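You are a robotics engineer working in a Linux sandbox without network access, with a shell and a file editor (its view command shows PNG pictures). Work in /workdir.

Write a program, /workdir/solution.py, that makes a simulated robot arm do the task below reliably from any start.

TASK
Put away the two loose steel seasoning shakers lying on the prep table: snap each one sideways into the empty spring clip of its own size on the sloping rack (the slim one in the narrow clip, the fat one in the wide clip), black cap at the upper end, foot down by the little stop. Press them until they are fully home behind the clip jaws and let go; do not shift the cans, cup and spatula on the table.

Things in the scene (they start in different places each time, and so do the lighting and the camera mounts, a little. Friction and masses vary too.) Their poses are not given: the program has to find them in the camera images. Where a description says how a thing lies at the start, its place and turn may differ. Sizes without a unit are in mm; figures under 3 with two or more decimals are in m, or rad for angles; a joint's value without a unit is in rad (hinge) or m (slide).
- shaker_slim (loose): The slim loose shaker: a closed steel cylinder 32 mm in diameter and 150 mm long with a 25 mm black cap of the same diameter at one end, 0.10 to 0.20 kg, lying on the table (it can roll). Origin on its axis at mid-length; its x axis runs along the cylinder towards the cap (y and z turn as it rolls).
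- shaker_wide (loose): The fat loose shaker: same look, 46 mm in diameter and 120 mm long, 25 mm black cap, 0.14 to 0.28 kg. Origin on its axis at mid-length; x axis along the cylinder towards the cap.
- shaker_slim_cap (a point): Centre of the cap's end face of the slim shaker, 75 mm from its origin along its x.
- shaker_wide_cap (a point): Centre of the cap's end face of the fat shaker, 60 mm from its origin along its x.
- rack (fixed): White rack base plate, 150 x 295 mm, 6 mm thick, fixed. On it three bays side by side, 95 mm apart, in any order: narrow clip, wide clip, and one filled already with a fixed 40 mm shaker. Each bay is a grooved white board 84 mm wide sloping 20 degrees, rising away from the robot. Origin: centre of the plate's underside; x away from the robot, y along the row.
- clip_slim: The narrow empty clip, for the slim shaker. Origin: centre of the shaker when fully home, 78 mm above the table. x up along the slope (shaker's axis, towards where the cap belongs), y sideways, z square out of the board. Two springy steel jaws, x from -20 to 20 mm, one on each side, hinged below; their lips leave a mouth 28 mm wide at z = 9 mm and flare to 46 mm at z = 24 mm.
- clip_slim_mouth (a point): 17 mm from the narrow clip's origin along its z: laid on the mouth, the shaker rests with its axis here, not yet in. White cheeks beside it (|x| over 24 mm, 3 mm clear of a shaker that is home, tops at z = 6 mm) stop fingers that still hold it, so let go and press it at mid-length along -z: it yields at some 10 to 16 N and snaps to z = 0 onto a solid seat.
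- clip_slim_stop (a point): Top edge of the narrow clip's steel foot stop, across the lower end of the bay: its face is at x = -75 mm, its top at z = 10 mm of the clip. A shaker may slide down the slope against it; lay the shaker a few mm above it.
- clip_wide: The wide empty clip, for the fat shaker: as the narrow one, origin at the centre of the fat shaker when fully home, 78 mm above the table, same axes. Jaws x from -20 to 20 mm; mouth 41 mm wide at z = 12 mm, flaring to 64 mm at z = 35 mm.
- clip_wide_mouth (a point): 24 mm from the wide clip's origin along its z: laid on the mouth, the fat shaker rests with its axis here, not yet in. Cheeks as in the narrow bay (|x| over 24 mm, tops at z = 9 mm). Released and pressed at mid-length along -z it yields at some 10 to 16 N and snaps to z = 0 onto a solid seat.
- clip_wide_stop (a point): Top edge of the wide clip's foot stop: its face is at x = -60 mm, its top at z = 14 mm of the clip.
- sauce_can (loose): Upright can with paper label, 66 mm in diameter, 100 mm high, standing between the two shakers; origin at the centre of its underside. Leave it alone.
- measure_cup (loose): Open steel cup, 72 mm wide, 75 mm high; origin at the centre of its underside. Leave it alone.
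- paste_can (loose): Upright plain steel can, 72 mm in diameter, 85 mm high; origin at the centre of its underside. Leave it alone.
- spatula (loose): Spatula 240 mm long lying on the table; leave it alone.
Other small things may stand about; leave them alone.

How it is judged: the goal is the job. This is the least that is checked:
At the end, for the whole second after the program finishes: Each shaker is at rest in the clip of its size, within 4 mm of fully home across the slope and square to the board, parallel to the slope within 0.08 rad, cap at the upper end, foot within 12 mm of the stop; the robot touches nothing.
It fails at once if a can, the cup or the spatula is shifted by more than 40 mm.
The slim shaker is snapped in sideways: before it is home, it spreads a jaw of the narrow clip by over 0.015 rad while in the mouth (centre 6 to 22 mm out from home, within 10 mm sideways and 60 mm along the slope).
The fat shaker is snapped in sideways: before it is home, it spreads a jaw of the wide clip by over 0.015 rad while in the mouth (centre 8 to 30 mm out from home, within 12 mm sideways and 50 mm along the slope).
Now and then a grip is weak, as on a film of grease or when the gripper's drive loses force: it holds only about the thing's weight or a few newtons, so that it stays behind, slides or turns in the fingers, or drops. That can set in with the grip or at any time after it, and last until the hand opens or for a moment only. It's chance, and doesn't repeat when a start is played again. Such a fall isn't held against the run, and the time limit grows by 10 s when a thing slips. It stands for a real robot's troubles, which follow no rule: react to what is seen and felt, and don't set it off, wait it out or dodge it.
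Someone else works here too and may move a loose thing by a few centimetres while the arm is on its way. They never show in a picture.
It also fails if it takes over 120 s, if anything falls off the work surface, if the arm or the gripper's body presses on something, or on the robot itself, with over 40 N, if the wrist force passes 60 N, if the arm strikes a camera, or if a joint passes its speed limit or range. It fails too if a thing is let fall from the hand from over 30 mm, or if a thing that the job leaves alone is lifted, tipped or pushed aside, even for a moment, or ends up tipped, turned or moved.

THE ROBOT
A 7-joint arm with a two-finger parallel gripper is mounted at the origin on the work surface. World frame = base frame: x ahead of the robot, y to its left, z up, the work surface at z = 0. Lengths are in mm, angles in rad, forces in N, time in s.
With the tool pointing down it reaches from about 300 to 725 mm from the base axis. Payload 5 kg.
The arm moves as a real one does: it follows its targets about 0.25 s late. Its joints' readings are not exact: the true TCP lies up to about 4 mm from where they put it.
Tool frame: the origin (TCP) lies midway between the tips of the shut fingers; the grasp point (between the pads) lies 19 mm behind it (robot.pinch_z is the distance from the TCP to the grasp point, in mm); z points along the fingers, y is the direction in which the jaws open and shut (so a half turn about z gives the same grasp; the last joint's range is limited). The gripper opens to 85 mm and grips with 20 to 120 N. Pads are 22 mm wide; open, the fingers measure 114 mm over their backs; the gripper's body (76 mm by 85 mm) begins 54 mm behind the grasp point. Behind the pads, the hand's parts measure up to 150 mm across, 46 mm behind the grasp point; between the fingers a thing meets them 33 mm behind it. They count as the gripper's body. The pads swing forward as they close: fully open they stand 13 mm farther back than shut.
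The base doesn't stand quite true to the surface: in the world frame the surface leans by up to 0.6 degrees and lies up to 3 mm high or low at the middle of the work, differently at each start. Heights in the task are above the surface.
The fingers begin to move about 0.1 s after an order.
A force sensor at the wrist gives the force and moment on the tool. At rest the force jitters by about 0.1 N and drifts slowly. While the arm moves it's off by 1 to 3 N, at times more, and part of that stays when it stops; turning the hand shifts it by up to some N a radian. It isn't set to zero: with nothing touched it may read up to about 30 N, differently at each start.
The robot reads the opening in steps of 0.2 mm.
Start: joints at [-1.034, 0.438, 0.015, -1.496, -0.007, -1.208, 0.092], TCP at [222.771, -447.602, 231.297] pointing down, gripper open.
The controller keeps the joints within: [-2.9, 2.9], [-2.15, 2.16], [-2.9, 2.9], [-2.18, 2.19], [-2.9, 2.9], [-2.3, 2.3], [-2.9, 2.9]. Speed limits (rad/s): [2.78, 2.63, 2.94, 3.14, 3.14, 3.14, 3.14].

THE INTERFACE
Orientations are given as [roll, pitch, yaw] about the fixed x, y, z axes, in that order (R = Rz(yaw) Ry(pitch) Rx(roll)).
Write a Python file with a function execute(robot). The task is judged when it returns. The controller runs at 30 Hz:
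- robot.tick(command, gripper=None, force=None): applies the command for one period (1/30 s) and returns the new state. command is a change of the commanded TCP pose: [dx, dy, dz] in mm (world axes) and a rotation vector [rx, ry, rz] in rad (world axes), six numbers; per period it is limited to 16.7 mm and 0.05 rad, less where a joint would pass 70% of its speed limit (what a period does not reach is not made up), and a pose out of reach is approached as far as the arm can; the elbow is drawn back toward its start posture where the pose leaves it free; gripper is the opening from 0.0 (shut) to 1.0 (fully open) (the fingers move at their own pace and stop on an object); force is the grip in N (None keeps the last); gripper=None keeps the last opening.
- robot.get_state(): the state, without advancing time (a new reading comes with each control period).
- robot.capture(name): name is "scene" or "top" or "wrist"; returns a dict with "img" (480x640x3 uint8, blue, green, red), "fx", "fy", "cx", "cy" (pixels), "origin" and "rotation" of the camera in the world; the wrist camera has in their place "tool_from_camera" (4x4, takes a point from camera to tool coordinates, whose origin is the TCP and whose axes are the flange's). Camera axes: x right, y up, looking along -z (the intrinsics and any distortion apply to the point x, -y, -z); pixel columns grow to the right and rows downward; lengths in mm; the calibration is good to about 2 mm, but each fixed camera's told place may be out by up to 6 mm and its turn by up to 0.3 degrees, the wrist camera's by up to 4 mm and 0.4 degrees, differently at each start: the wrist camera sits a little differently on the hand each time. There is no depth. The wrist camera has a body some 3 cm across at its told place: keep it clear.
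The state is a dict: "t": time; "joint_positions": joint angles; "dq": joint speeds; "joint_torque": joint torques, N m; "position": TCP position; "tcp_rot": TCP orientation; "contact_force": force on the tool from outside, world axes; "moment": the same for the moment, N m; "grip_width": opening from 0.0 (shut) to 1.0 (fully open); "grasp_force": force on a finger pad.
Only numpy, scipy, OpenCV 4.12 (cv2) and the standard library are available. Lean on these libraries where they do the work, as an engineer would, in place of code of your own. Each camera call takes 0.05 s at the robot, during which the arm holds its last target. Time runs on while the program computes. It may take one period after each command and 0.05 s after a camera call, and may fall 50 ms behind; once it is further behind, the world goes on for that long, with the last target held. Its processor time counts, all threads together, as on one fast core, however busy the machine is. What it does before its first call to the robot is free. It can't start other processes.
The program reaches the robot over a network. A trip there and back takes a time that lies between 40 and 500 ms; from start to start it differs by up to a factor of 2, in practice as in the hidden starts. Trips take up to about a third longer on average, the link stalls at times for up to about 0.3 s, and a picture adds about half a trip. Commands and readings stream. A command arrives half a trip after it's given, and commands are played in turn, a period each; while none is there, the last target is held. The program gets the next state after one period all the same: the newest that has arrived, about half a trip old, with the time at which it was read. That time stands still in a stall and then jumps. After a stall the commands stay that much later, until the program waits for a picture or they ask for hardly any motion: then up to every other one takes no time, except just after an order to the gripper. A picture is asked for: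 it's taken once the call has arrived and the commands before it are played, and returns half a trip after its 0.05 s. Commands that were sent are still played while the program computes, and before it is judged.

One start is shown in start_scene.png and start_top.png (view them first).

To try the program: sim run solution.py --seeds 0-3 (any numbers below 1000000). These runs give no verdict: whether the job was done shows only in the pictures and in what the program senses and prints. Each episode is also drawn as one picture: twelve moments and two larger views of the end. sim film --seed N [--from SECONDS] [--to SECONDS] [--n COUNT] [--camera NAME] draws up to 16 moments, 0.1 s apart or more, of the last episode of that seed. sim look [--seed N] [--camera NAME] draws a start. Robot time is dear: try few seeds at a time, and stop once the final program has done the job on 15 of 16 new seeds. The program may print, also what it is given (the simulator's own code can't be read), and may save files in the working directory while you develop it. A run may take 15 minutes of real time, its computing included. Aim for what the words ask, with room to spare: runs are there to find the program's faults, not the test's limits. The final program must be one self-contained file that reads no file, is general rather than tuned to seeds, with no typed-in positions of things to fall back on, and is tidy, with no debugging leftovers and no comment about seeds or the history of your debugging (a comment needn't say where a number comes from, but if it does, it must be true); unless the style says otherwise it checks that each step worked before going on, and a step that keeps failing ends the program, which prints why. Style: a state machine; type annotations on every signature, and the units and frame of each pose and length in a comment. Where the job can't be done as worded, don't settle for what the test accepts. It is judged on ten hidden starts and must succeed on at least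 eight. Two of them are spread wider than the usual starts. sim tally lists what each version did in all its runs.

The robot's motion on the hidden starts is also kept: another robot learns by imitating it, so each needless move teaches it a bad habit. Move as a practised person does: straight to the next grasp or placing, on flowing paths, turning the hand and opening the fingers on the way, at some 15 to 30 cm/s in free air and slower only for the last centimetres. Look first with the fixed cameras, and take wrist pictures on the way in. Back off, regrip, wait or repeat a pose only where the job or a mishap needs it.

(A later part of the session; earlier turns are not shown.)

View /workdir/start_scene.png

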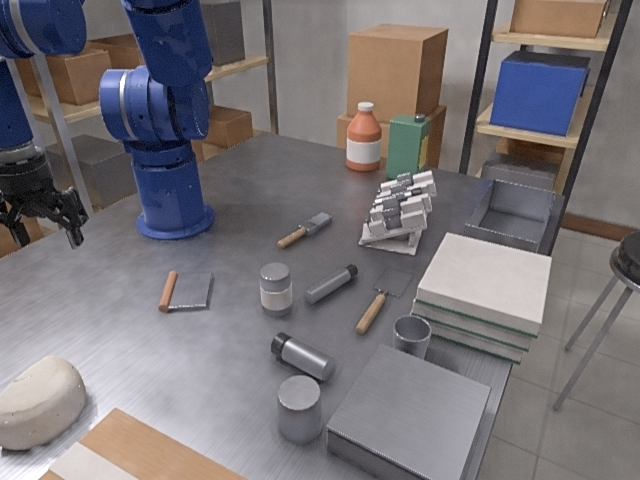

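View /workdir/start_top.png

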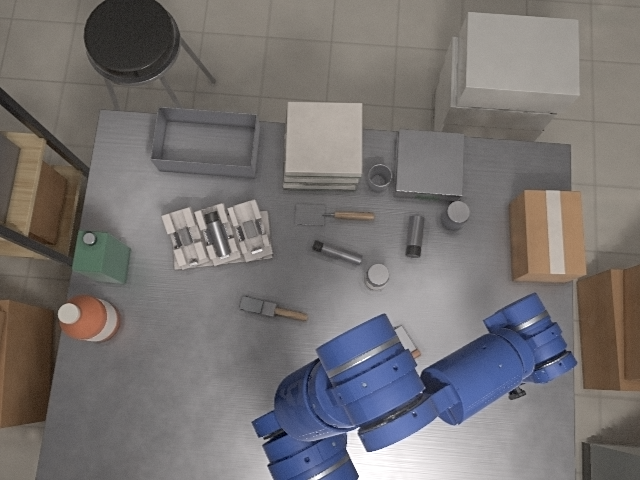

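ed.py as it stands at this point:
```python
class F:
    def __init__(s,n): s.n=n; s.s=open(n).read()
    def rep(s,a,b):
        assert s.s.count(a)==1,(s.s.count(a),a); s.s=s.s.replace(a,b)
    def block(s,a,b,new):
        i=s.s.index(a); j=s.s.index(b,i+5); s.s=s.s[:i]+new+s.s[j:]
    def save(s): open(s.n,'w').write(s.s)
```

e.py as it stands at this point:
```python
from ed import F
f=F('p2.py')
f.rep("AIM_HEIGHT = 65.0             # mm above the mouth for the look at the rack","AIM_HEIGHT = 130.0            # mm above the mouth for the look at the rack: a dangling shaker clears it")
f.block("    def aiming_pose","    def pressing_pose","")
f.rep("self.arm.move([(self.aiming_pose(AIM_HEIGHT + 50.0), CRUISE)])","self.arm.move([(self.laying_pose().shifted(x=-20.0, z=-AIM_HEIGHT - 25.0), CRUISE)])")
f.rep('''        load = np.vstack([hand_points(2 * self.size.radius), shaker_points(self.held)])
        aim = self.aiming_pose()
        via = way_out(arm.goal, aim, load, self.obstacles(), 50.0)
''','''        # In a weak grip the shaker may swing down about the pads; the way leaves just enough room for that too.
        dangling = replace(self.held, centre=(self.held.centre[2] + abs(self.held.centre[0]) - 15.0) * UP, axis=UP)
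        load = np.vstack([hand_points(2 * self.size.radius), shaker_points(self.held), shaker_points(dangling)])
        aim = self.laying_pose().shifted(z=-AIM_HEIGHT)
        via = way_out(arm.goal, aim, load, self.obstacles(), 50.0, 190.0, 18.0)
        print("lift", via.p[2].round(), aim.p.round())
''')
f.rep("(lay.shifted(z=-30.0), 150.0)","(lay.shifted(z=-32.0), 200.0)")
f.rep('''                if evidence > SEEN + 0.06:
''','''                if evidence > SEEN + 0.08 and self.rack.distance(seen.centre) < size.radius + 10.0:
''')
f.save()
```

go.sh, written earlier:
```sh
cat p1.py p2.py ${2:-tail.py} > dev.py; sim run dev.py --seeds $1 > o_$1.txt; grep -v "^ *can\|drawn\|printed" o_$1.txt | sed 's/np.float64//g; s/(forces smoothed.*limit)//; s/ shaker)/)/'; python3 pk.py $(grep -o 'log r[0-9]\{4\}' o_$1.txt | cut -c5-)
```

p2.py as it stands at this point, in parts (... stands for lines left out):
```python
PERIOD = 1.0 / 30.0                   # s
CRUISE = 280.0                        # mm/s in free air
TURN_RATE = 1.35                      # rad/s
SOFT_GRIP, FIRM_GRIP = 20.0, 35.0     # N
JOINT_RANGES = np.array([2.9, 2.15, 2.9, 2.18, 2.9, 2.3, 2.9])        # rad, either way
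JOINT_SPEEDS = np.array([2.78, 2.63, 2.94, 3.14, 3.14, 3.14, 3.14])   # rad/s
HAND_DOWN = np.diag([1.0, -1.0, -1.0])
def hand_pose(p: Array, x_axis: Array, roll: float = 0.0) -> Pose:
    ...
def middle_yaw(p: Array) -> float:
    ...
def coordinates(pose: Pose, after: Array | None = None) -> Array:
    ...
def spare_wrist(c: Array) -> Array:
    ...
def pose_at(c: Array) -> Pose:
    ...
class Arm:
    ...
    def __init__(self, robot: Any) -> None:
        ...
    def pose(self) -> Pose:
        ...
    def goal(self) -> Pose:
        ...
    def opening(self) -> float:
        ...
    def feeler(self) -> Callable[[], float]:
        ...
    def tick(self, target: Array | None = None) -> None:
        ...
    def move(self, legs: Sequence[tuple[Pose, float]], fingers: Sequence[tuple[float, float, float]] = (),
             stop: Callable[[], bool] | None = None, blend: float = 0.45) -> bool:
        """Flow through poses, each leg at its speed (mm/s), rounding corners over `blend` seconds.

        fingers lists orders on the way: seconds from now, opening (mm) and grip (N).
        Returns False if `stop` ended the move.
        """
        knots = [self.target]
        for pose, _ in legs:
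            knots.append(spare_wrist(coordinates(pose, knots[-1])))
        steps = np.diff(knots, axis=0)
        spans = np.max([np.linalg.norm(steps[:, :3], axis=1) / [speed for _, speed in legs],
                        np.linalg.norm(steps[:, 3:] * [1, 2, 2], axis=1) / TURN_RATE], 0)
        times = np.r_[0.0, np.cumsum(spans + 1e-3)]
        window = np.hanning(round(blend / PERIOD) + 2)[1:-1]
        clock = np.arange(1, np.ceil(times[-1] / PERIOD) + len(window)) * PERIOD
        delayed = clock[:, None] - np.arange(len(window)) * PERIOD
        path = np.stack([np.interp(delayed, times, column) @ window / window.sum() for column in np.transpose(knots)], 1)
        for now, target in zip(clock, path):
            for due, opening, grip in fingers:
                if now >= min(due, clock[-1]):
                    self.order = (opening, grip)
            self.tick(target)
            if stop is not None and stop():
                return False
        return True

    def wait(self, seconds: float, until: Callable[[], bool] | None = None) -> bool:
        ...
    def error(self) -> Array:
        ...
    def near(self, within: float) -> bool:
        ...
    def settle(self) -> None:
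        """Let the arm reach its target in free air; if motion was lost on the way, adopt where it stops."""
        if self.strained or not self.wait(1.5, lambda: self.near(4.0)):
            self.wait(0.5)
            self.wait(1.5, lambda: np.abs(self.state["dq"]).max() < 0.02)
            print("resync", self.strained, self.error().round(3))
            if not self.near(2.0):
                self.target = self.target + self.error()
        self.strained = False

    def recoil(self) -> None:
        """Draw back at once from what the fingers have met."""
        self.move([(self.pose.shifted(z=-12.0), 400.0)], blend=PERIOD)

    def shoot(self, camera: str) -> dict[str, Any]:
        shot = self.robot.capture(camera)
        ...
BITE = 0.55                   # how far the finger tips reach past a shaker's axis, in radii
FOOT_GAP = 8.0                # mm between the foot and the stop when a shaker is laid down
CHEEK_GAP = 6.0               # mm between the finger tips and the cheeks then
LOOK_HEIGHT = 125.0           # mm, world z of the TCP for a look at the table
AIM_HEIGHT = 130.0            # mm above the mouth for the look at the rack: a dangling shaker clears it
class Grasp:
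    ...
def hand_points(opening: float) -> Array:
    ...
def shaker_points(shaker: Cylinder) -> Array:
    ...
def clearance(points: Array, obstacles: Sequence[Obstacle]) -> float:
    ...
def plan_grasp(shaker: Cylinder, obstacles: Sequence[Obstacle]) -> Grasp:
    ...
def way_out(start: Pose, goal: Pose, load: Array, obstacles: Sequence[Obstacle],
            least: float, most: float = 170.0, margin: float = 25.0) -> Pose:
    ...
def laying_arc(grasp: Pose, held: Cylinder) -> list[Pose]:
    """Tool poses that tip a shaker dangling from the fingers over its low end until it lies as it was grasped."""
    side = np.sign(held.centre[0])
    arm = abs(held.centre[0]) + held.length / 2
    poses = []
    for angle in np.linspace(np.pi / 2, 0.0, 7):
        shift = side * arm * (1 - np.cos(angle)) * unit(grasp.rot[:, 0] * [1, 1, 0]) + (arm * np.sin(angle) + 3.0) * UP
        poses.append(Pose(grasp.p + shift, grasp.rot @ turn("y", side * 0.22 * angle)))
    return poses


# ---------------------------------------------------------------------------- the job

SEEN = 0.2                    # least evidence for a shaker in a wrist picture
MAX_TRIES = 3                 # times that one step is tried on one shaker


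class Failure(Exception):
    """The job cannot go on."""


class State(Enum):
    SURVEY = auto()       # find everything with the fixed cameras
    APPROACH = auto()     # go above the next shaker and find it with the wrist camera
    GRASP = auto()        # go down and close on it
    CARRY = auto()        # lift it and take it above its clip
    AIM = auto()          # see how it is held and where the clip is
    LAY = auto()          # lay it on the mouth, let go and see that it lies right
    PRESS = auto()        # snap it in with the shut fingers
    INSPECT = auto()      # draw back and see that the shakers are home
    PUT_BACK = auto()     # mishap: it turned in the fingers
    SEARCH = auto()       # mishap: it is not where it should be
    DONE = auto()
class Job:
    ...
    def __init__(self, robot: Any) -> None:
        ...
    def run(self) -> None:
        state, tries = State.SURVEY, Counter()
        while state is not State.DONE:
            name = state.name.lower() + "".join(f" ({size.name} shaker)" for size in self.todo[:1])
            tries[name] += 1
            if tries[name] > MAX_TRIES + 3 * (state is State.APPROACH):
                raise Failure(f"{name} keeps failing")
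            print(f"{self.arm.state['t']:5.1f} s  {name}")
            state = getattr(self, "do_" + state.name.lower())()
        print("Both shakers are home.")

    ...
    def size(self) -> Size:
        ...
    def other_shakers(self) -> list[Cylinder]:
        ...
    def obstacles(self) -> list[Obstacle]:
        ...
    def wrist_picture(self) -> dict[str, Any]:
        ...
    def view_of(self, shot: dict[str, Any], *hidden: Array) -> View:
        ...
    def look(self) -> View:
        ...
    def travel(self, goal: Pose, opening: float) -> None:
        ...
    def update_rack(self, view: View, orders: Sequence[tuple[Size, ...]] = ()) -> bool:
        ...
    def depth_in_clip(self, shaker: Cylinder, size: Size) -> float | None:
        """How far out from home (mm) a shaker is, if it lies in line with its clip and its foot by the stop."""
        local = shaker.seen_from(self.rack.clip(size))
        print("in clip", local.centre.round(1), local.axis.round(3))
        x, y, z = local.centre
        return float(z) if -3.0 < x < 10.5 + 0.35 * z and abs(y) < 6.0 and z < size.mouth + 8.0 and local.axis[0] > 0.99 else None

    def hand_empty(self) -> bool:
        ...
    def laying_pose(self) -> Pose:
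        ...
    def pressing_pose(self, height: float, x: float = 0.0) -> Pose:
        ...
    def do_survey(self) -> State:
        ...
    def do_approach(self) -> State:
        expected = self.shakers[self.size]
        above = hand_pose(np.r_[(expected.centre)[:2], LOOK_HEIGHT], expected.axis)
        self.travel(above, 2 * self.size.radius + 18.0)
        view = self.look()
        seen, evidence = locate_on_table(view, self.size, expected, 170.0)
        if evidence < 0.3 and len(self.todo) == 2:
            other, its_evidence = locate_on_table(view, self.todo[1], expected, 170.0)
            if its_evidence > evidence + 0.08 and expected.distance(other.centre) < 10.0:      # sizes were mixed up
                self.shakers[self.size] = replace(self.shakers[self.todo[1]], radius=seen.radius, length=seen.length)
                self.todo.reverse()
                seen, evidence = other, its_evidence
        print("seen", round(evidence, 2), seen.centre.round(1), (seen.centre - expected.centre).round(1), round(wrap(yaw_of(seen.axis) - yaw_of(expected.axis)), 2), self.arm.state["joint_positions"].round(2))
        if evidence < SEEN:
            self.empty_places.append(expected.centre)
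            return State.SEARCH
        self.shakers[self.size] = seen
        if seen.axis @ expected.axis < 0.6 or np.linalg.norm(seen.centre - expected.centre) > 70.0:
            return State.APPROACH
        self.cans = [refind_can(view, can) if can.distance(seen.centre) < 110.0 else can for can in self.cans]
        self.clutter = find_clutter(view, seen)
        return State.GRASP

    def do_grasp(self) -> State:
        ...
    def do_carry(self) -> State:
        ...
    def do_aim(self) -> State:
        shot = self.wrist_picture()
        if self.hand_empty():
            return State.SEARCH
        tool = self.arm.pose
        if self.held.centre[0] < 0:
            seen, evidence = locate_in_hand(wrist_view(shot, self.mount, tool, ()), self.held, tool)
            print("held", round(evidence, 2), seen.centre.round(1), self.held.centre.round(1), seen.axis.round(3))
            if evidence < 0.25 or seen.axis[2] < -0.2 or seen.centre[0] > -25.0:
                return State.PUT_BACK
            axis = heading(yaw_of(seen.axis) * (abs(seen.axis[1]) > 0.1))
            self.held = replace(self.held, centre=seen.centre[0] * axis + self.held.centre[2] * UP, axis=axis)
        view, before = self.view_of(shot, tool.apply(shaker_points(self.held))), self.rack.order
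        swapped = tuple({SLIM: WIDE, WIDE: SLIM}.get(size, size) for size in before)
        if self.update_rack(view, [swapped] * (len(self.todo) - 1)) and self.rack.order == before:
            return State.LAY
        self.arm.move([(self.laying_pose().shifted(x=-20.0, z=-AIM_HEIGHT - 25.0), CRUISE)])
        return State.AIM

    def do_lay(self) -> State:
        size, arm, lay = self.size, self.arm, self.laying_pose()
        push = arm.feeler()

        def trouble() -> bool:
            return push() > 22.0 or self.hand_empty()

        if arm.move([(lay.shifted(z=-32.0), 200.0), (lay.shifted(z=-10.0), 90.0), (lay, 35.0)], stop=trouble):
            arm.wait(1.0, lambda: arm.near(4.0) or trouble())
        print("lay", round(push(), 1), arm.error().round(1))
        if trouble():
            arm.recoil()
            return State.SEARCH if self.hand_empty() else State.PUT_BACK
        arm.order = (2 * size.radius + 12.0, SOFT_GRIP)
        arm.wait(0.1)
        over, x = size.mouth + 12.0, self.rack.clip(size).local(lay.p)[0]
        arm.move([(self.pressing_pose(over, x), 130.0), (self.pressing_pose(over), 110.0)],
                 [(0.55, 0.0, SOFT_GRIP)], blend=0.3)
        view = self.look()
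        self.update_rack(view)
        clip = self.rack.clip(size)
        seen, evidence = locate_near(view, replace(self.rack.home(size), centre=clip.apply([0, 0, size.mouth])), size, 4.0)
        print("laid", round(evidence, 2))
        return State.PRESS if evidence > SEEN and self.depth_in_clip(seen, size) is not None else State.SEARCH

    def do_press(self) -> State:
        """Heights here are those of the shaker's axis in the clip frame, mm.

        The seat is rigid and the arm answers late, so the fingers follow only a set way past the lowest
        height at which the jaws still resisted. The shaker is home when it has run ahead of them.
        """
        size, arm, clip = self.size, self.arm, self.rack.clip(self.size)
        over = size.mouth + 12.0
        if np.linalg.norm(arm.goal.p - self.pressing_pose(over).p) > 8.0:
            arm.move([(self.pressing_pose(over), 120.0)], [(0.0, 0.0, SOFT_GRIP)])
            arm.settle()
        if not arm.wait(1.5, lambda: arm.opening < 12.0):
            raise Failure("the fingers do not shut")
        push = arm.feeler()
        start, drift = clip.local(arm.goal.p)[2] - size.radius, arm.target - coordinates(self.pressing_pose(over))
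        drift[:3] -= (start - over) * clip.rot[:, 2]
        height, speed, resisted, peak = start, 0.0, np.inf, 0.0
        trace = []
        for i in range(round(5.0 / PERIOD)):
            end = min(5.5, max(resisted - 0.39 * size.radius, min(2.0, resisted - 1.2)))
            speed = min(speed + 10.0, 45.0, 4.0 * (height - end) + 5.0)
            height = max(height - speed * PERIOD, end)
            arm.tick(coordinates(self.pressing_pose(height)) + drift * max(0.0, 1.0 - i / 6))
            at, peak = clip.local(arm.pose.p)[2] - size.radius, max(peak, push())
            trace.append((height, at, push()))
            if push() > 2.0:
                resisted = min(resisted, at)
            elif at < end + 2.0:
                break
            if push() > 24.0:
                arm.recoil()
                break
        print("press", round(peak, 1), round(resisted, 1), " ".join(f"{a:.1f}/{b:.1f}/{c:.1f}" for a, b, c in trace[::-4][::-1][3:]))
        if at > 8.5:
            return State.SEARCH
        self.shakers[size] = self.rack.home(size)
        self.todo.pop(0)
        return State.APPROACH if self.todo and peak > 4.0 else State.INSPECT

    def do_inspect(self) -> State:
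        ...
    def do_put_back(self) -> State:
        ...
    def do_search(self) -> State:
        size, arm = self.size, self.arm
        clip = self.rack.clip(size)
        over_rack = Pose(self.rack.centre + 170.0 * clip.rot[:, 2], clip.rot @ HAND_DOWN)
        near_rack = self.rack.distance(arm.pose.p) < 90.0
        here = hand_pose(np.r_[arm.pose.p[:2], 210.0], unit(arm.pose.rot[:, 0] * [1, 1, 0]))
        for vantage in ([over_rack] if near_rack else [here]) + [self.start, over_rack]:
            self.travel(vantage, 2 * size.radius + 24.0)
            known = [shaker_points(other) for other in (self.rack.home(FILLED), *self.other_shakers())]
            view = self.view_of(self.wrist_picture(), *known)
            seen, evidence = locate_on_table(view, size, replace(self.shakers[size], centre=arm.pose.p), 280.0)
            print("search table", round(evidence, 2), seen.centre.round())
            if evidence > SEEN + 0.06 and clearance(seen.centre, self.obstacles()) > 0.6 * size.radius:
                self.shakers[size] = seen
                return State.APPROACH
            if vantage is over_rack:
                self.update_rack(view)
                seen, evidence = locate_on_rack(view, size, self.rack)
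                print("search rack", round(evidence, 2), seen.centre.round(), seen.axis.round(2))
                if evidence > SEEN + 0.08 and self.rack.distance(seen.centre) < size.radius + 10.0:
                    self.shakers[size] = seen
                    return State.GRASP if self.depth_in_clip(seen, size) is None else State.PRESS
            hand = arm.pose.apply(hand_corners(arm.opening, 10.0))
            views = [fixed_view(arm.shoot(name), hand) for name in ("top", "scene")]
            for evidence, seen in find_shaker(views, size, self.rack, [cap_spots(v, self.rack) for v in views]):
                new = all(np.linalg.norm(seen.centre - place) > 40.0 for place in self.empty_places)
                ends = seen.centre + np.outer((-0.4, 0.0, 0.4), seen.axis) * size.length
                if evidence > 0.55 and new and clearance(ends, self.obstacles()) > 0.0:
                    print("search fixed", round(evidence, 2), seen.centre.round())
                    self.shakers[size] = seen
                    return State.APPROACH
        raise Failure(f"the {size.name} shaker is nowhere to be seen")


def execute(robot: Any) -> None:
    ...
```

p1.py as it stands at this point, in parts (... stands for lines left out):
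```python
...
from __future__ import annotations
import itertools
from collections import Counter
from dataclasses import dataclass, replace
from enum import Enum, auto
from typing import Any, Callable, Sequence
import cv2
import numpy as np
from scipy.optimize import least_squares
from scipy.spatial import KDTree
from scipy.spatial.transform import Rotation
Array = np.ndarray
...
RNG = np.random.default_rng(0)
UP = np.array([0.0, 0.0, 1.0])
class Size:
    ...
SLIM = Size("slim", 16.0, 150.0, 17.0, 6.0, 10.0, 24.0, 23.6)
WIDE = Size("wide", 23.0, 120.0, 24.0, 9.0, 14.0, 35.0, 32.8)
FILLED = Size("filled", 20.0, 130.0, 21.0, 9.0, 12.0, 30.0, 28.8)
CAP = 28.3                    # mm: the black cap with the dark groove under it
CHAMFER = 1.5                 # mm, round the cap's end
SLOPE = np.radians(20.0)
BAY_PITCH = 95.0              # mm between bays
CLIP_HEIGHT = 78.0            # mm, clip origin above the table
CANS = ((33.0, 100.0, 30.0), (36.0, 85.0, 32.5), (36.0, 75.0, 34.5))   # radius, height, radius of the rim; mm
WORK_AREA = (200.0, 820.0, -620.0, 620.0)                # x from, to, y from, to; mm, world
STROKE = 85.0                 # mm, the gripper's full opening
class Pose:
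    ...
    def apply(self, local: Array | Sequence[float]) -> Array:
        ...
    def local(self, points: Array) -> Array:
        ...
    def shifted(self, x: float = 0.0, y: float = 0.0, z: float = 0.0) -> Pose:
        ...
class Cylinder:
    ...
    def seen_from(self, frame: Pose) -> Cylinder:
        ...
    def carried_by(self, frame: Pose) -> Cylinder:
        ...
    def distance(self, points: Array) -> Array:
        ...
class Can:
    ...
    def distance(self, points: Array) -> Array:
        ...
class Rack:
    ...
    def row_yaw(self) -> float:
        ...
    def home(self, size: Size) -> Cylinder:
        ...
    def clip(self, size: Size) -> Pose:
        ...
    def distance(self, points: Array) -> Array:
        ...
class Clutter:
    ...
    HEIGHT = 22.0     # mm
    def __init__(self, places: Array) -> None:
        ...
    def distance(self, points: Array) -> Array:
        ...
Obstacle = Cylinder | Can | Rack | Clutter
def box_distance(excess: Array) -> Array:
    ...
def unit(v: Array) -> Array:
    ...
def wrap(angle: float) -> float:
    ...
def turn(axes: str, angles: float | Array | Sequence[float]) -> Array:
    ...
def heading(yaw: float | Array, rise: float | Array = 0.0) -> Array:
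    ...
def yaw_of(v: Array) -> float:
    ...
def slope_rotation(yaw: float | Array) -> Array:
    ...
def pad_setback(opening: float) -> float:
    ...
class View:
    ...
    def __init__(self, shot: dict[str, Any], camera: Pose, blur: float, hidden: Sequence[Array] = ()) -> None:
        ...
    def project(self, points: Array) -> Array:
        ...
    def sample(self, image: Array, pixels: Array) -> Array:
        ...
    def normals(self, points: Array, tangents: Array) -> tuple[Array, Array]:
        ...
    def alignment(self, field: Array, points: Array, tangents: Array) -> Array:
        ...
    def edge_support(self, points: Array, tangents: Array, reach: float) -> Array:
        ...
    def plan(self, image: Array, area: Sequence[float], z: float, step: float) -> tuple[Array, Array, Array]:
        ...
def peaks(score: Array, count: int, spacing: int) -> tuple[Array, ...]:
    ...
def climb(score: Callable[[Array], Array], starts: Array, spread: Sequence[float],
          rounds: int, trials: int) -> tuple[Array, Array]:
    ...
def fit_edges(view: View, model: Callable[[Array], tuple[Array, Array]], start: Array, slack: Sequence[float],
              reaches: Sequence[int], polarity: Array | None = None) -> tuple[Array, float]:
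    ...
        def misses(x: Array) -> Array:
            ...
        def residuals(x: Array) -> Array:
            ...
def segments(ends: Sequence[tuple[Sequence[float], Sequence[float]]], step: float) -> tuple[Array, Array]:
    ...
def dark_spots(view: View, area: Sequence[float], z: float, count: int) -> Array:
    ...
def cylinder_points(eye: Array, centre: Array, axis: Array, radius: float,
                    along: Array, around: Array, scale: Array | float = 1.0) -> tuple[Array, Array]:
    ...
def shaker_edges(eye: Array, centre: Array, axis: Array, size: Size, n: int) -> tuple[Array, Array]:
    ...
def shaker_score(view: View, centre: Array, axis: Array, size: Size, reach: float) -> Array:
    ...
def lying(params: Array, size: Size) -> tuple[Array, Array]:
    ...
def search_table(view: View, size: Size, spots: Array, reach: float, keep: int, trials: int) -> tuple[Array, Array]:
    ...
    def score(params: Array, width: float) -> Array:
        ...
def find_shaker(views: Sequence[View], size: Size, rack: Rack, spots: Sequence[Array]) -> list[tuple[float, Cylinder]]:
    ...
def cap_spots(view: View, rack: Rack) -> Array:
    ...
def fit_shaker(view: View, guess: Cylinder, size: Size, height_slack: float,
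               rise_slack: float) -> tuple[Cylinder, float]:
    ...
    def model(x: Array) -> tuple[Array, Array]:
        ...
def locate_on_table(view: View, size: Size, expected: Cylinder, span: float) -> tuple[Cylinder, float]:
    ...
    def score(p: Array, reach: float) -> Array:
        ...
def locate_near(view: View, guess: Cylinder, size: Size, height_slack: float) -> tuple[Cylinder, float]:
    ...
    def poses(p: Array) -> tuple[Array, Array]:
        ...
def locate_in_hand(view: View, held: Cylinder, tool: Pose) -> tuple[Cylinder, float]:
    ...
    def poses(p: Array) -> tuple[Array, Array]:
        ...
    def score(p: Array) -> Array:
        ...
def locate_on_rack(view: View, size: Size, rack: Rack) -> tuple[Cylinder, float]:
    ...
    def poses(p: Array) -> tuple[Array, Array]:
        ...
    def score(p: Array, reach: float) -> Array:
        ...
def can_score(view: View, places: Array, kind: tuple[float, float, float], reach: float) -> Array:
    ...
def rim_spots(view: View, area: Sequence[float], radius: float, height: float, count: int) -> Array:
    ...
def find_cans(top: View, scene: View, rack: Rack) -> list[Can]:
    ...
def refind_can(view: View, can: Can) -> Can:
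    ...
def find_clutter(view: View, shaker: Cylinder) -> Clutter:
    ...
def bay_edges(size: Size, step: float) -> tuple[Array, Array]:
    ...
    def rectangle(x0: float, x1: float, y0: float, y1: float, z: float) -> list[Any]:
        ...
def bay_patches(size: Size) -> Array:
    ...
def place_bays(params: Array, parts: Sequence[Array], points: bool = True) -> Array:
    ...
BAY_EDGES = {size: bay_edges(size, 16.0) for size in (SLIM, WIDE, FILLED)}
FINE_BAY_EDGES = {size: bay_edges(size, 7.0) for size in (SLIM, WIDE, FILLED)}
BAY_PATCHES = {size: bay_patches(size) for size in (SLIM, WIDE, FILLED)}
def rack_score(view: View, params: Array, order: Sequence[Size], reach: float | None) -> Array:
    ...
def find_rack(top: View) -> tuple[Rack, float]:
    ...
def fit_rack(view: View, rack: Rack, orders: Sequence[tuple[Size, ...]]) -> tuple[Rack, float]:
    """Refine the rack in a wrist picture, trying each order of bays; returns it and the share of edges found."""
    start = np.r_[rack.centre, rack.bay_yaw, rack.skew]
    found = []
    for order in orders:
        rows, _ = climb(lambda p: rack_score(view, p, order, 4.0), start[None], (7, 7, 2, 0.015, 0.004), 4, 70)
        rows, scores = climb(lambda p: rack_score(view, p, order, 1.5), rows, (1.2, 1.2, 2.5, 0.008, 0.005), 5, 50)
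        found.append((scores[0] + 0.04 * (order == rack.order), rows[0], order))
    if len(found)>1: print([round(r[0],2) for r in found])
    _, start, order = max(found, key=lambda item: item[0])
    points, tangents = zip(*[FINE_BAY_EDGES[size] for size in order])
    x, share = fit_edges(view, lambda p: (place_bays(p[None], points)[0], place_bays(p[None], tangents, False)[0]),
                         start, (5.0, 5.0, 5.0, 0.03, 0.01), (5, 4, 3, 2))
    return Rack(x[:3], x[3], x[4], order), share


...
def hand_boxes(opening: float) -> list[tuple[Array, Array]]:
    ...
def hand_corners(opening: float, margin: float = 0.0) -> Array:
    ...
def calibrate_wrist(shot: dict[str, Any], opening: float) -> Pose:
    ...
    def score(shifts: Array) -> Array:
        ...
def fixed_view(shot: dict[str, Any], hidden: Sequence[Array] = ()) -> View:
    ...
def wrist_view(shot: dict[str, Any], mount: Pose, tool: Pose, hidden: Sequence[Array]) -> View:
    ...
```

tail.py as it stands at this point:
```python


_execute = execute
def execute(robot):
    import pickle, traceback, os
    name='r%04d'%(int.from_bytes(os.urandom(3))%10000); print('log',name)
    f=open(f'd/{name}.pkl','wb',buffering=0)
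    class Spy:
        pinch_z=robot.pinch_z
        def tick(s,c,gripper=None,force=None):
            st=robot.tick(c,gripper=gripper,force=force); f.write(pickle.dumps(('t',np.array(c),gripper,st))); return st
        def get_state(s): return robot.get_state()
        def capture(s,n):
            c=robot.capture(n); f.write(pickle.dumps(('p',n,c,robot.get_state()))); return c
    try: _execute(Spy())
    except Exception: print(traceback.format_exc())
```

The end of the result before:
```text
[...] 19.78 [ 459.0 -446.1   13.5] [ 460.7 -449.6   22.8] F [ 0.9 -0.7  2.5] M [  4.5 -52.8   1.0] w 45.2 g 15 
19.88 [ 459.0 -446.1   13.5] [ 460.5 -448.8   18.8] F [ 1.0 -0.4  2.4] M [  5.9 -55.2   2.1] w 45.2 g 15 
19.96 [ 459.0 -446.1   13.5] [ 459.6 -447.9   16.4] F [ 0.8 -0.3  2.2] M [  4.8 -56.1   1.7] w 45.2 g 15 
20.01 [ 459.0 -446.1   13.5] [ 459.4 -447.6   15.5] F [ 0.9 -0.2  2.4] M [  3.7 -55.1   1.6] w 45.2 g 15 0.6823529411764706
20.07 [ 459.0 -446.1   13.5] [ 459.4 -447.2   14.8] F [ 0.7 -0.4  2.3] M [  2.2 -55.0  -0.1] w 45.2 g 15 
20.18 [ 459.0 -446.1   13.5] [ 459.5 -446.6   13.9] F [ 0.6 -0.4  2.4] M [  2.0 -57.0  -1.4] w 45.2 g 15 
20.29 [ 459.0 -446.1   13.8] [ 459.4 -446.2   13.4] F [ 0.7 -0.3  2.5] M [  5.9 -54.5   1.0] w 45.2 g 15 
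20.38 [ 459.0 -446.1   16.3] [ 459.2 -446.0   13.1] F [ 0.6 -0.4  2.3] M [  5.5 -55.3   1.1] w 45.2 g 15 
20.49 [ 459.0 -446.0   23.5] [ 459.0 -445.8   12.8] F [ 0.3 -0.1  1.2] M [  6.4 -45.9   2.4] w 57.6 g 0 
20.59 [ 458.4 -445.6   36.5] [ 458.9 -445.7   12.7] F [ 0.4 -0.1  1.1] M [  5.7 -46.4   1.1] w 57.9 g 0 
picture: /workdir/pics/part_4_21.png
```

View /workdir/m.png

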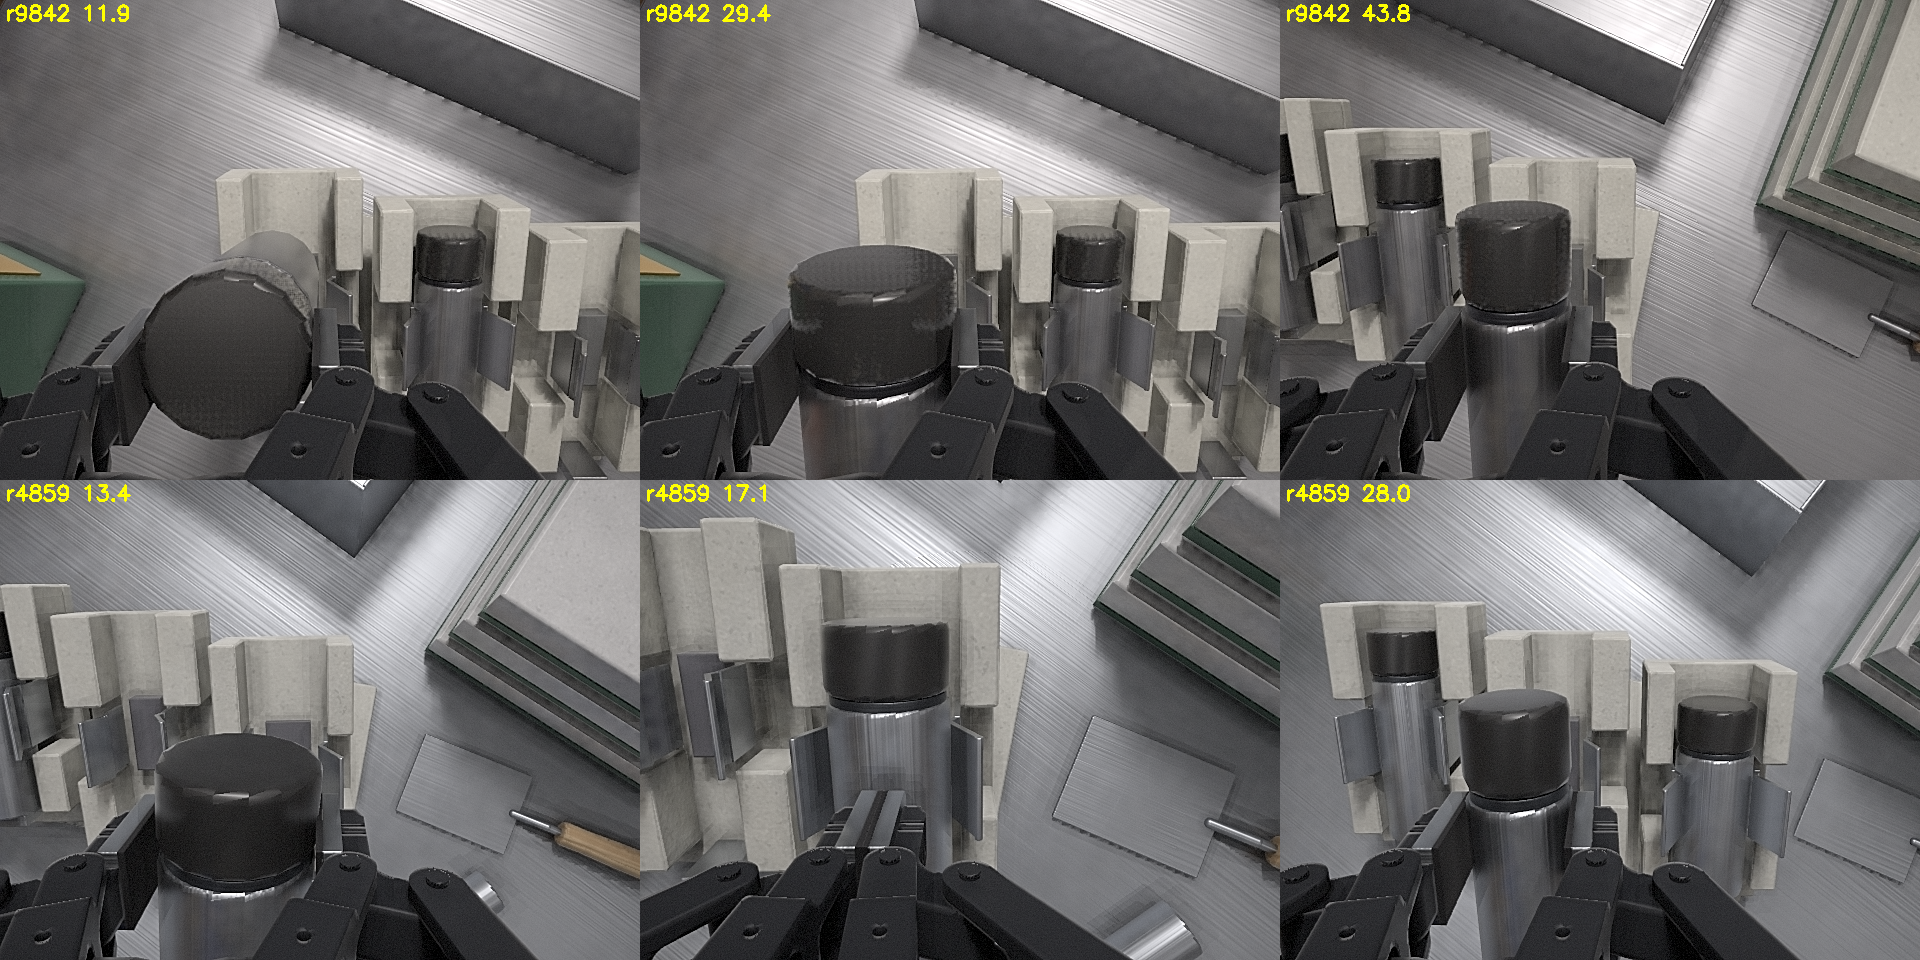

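```bash
cd /workdir && cat > e.py <<'E'
from ed import F
f=F('p2.py')
f.rep("evidence < 0.25 or seen.axis[2]","evidence < 0.3 or seen.axis[2]")
f.block("        if self.strained or not self.wait(1.5","    def recoil",'''        within = 2.0 if self.strained else 4.0
        if not self.wait(1.5, lambda: self.near(within)):
            self.wait(2.0, lambda: np.abs(self.state["dq"]).max() < 0.02)
            print("resync", self.strained, self.error().round(3))
            if not self.near(2.0):
                self.target = self.target + self.error()
        self.strained = False

''')
f.rep("GRASP = auto()        # go down and close on it","GRASP = auto()        # lower the open fingers round it")
f.rep("CARRY = auto()        # lift it and take it above its clip","CARRY = auto()        # close on it, lift it and take it above its clip")
f.rep("np.r_[(expected.centre)[:2], LOOK_HEIGHT]","np.r_[expected.centre[:2], LOOK_HEIGHT]")
f.rep('''        x, y, z = local.centre
        return float(z) if -3.0 < x < 10.5 + 0.35 * z and abs(y) < 6.0 and z < size.mouth + 8.0 and local.axis[0] > 0.99 else None
''','''        x, y, z = local.centre
        in_line = abs(y) < 6.0 and z < size.mouth + 8.0 and local.axis[0] > 0.99
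        return float(z) if in_line and -4.0 < x < 10.5 + 0.35 * z else None
''')
f.rep('''        path = np.stack([np.interp(delayed, times, column) @ window / window.sum() for column in np.transpose(knots)], 1)
''','''        path = np.stack([np.interp(delayed, times, column) @ window for column in np.transpose(knots)], 1)
''')
f.rep('''        window = np.hanning(round(blend / PERIOD) + 2)[1:-1]
''','''        window = np.hanning(round(blend / PERIOD) + 2)[1:-1]
        window /= window.sum()
''')
f.rep('''        clip = self.rack.clip(size)
        seen, evidence = locate_near(view, replace(self.rack.home(size), centre=clip.apply([0, 0, size.mouth])), size, 4.0)
''','''        on_mouth = replace(self.rack.home(size), centre=self.rack.clip(size).apply([0.0, 0.0, size.mouth]))
        seen, evidence = locate_near(view, on_mouth, size, 4.0)
''')
f.rep('''        self.shakers[size] = self.rack.home(size)
''','''        print(f"         pressed with up to {peak:.0f} N")
        self.shakers[size] = self.rack.home(size)
''')
f.save()
E
python3 e.py; cat > mk.py <<'E'
import re
s=open('p1.py').read()+open('p2.py').read()
out=[]
for l in s.split('\n'):
    t=l.strip()
    if t.startswith('print("') and not t.startswith('print("Both'): continue
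    if t.startswith('if len(found)>1: print') or t.startswith('trace'): continue
    out.append(l)
open('solution.py','w').write('\n'.join(out))
E
python3 mk.py; grep -n "print" solution.py; awk 'length>120{print FILENAME":"FNR": "length}' solution.py; python3 -m pyflakes solution.py; python3 - <<'E'
import ast,re
s=open('/workdir/solution.py').read(); t=ast.parse(s)
for n in ast.walk(t):
    if isinstance(n,ast.FunctionDef):
        if n.returns is None or any(a.annotation is None and a.arg!='self' for a in n.args.args+n.args.kwonlyargs): print('ann',n.name)
        if not ast.get_docstring(n): print('nodoc',n.name,end='; ')
from collections import Counter
c=Counter(re.findall(r'[A-Za-z_]\w*',s)); d=set()
for n in ast.walk(t):
    if isinstance(n,(ast.FunctionDef,ast.ClassDef)): d.add(n.name)
    if isinstance(n,ast.Name) and isinstance(n.ctx,ast.Store): d.add(n.id)
    if isinstance(n,ast.Attribute) and isinstance(n.ctx,ast.Store): d.add(n.attr)
    if isinstance(n,ast.alias): d.add(n.asname or n.name)
print(); print([k for k in d if c[k]<2])
for fn in ast.walk(t):
    if isinstance(fn,ast.FunctionDef):
        st={n.id for n in ast.walk(fn) if isinstance(n,ast.Name) and isinstance(n.ctx,ast.Store)}|{a.arg for a in fn.args.args}; ld={n.id for n in ast.walk(fn) if isinstance(n,ast.Name) and isinstance(n.ctx,ast.Load)}
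        if st-ld-{'_','self'}: print(fn.name,st-ld)
E
cat > tail_j.py <<'E'
E
python3 - <<'E'
t=open('/workdir/tail.py').read()
t=t.replace("""        def tick(s,c,gripper=None,force=None):
""","""        firm=False; k=None; done=False
        def tick(s,c,gripper=None,force=None):
            if force==35.: s.firm=True
            if s.k is not None and not s.done:
                s.k+=1
                if s.k==22: gripper,force=(robot.get_state()['grip_width']+.06),20.; print('INJECT',robot.get_state()['t'])
                if s.k==28: gripper,force=0.,35.; s.done=True
""").replace("            c=robot.capture(n);","            if s.firm and s.k is None: s.k=0\n            c=robot.capture(n);")
open('/workdir/tail_j.py','w').write(t)
E
bash go.sh 23-24 tail_j.py | cut -c1-170 | grep -v "^ *\[(\|^ *wrist\|recan\|^ *rack"
```

```text
1015:            print(f"{self.arm.state['t']:5.1f} s  {name}")
1017:        print("Both shakers are home.")
1224:        print(f"         pressed with up to {peak:.0f} N")
1301:        print(f"Stopped: {failure}.")
solution.py:377: 121
solution.py:522: 121
solution.py:1090: 121
nodoc unit; nodoc wrap; nodoc turn; nodoc yaw_of; nodoc fixed_view; nodoc wrist_view; nodoc pose_at; nodoc clearance; nodoc execute; nodoc seen_from; nodoc carried_by; nodoc row_yaw; nodoc home; nodoc clip; nodoc __init__; nodoc distance; nodoc project; nodoc score; nodoc model; nodoc score; nodoc poses; nodoc poses; nodoc score; nodoc poses; nodoc score; nodoc rectangle; nodoc score; nodoc __init__; nodoc pose; nodoc goal; nodoc near; nodoc shoot; nodoc __init__; nodoc run; nodoc size; nodoc other_shakers; nodoc wrist_picture; nodoc look; nodoc update_rack; nodoc hand_empty; nodoc do_survey; nodoc do_approach; nodoc do_grasp; nodoc do_carry; nodoc do_aim; nodoc do_lay; nodoc do_inspect; nodoc do_put_back; nodoc do_search; nodoc misses; nodoc residuals; nodoc trouble; 
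['focal', 'execute', 'annotations', 'do_search', 'do_press', 'do_approach', 'do_carry', 'do_inspect', 'do_grasp', 'do_survey', 'do_lay', 'do_aim', 'do_put_back']
seed 23: ran (45.0 s, 2.1 s of it while the program computed)
  peaks : {'wrist_N': 25.64, 'joint_speed': 0.41}; upsets: ['shaker_slim was moved 27 mm at 3.3 s']
    log r6890
      0.0 s  survey
      1.2 s  approach (wide)
    seen 0.44 [ 410.9 -297.6   24.7] [5.8 0.2 1.7] -0.04 [-0.49  0.59 -0.08 -1.6   0.06 -0.95  1.35]
      4.2 s  grasp (wide)
    grasp [-32.   -0.  -15.1] [ 398.23 -326.94    9.6    -1.98   -0.      0.  ] 64.0 60
      5.9 s  carry (wide)
    lift 80.0 [552. 438. 226.]
      9.7 s  aim (wide)
    held 0.47 [-31.3   0.4 -13.8] [-32.   -0.  -15.1] [ 1.    -0.026  0.016]
     11.1 s  lay (wide)
    INJECT 11.9083
    lay 3.3 [-7.  -3.7 19.2 -0.   0.   0. ]
     12.7 s  search (wide)
    search table 0.3 [545. 476.  21.]
    search rack 0.38 [543. 436.  78.] [ 0.82  0.56 -0.09]
    in clip [-15.4  -1.7   7. ] [ 0.894  0.136 -0.427]
     15.2 s  grasp (wide)
    grasp [ 50.    0.  -15.1] [ 5.0179e+02  4.0573e+02  6.7590e+01  6.0000e-01  1.0000e-01 -1.2000e-01] 64.0 4
     17.8 s  carry (wide)
    lift 216.0 [478. 406. 196.]
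     19.8 s  aim (wide)
     20.7 s  lay (wide)
    lay -0.2 [-0.4 -1.4  3.4 -0.  -0.  -0. ]
    laid 0.29
    in clip [-0.1  0.6 23.8] [ 1.     0.004 -0.017]
     24.6 s  press (wide)
    press 10.7 10.2 18.6/37.0/0.3 12.8/34.6/0.0 9.1/28.8/0.3 7.0/22.9/-0.1 5.8/18.4/9.8 5.3/13.0/5.0 3.6/9.6/1.6 2.4/7.4/0.1 2.0/6.5/0.2 2.0/5.3/0.0 2.0/3.9/0.2
             pressed with up to 11 N
     26.6 s  approach (slim)
    seen 0.47 [ 558.  -104.7   17. ] [24.1 18.7  1. ] -0.04 [-0.06  0.7  -0.14 -1.41  0.11 -1.03  0.71]
     30.3 s  grasp (slim)
    grasp [46.  -0.  -9.5] [532.26 -66.59   7.46  -0.98   0.    -0.  ] 50.0 38
     32.2 s  carry (slim)
    lift 57.0 [534. 225. 199.]
     34.2 s  aim (slim)
     35.3 s  lay (slim)
    lay 0.2 [-0.6 -0.8  3.4 -0.  -0.  -0. ]
    laid 0.34
    in clip [ 3.6  0.8 17.5] [ 1.    -0.002 -0.018]
     39.1 s  press (slim)
    press 10.1 9.8 8.5/24.8/0.3 6.7/24.8/0.3 5.6/16.1/10.1 5.5/12.7/6.6 5.4/11.2/4.9 4.4/9.8/2.4 3.6/8.0/-0.0 3.6/6.7/-0.1 3.6/6.2/0.0 3.6/6.1/-0.1 3.6/5.5/-0.0
             pressed with up to 10 N
     41.1 s  inspect
    home 0.4
    in clip [0.8 2.7 2.1] [1.    0.001 0.015]
    home 0.41
    in clip [-0.5  2.1 -3.2] [ 1.     0.005 -0.012]
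    Both shakers are home.
seed 24: ran (42.29 s, 1.97 s of it while the program computed)
  peaks : {'wrist_N': 16.76, 'joint_speed': 0.48}; upsets: ['shaker_slim was moved 35 mm at 2.6 s']
    log r7634
      0.0 s  survey
      1.0 s  approach (slim)
    seen 0.46 [ 397.5 -423.3   10.5] [-37.6 -13.5  -5.5] 0.02 [-0.6   0.82 -0.17 -1.2   0.14 -1.14  2.63]
      4.7 s  grasp (slim)
    grasp [-32.    0.   -9.5] [ 366.44 -415.72    0.97   -3.38   -0.      0.  ] 50.0 60
      6.5 s  carry (slim)
    lift 111.0 [485. 270. 224.]
     10.6 s  aim (slim)
    held 0.44 [-36.7   2.   -7.8] [-32.    0.   -9.5] [ 0.998 -0.054  0.016]
     11.7 s  lay (slim)
    INJECT 12.5
    lay 1.2 [-7.6 -4.3 18.7 -0.   0.   0. ]
     13.2 s  search (slim)
    search table 0.2 [572. 242.  18.]
    search rack 0.4 [479. 250.  92.] [0.83 0.54 0.16]
    in clip [-19.4   1.7  21. ] [ 0.981 -0.042 -0.187]
     15.2 s  grasp (slim)
    grasp [46.  -0.  -9.5] [ 4.4205e+02  2.2573e+02  7.5250e+01  5.8000e-01 -1.6000e-01 -0.0000e+00] 50.0 15
     17.4 s  carry (slim)
    lift 184.0 [432. 214. 199.]
     18.8 s  aim (slim)
     19.4 s  lay (slim)
    lay 4.8 [-0.9 -0.5  1.5  0.  -0.   0. ]
    laid 0.42
    in clip [ 7.9 -0.1 18.8] [ 0.999  0.005 -0.05 ]
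     23.3 s  press (slim)
    press 9.1 9.3 10.2/27.3/0.2 7.6/23.7/-0.0 6.1/18.2/-0.3 5.5/13.1/6.6 5.0/9.9/3.1 3.7/7.8/-0.2 3.1/6.7/-0.0 3.1/6.0/0.1 3.1/4.9/0.1
             pressed with up to 9 N
     25.0 s  approach (wide)
    seen 0.4 [500.2 -94.6  24. ] [-0.2 -5.5  1. ] 0.07 [-0.3   0.51  0.3  -1.72 -0.18 -0.94 -2.72]
     28.3 s  grasp (wide)
    grasp [-32.   -0.  -15.1] [469.52 -85.59   8.81   2.86   0.     0.  ] 64.0 29
     30.1 s  carry (wide)
    lift 59.0 [532. 172. 227.]
     32.6 s  aim (wide)
    held 0.31 [-33.8   1.7  -9.2] [-32.   -0.  -15.1] [ 0.998 -0.064  0.008]
     33.5 s  lay (wide)
    lay 1.2 [-0.5 -0.2  3.3  0.  -0.   0. ]
    laid 0.37
    in clip [ 5.6 -0.8 25.2] [ 1.     0.008 -0.024]
     37.2 s  press (wide)
    press 10.5 13.1 17.2/35.9/0.1 11.8/35.0/0.5 8.5/29.3/0.9 6.6/21.9/9.5 5.6/15.6/4.6 4.7/11.3/0.3 4.1/8.8/0.4 4.1/7.1/0.3 4.1/6.1/0.2
             pressed with up to 11 N
     38.9 s  inspect
    home 0.42
    in clip [-0.7 -1.2  3.2] [ 0.999  0.003 -0.043]
    home 0.33
    in clip [-0.4  0.   0.8] [ 1.    -0.013 -0.008]
    Both shakers are home.
2 run
r6890 [(6.5, 23), (13.0, 19), (18.4, 22), (25.7, 10), (32.8, 21), (40.0, 10)]
r7634 [(7.0, 25), (21.4, 8), (24.2, 9), (30.7, 19), (38.2, 10)]
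```

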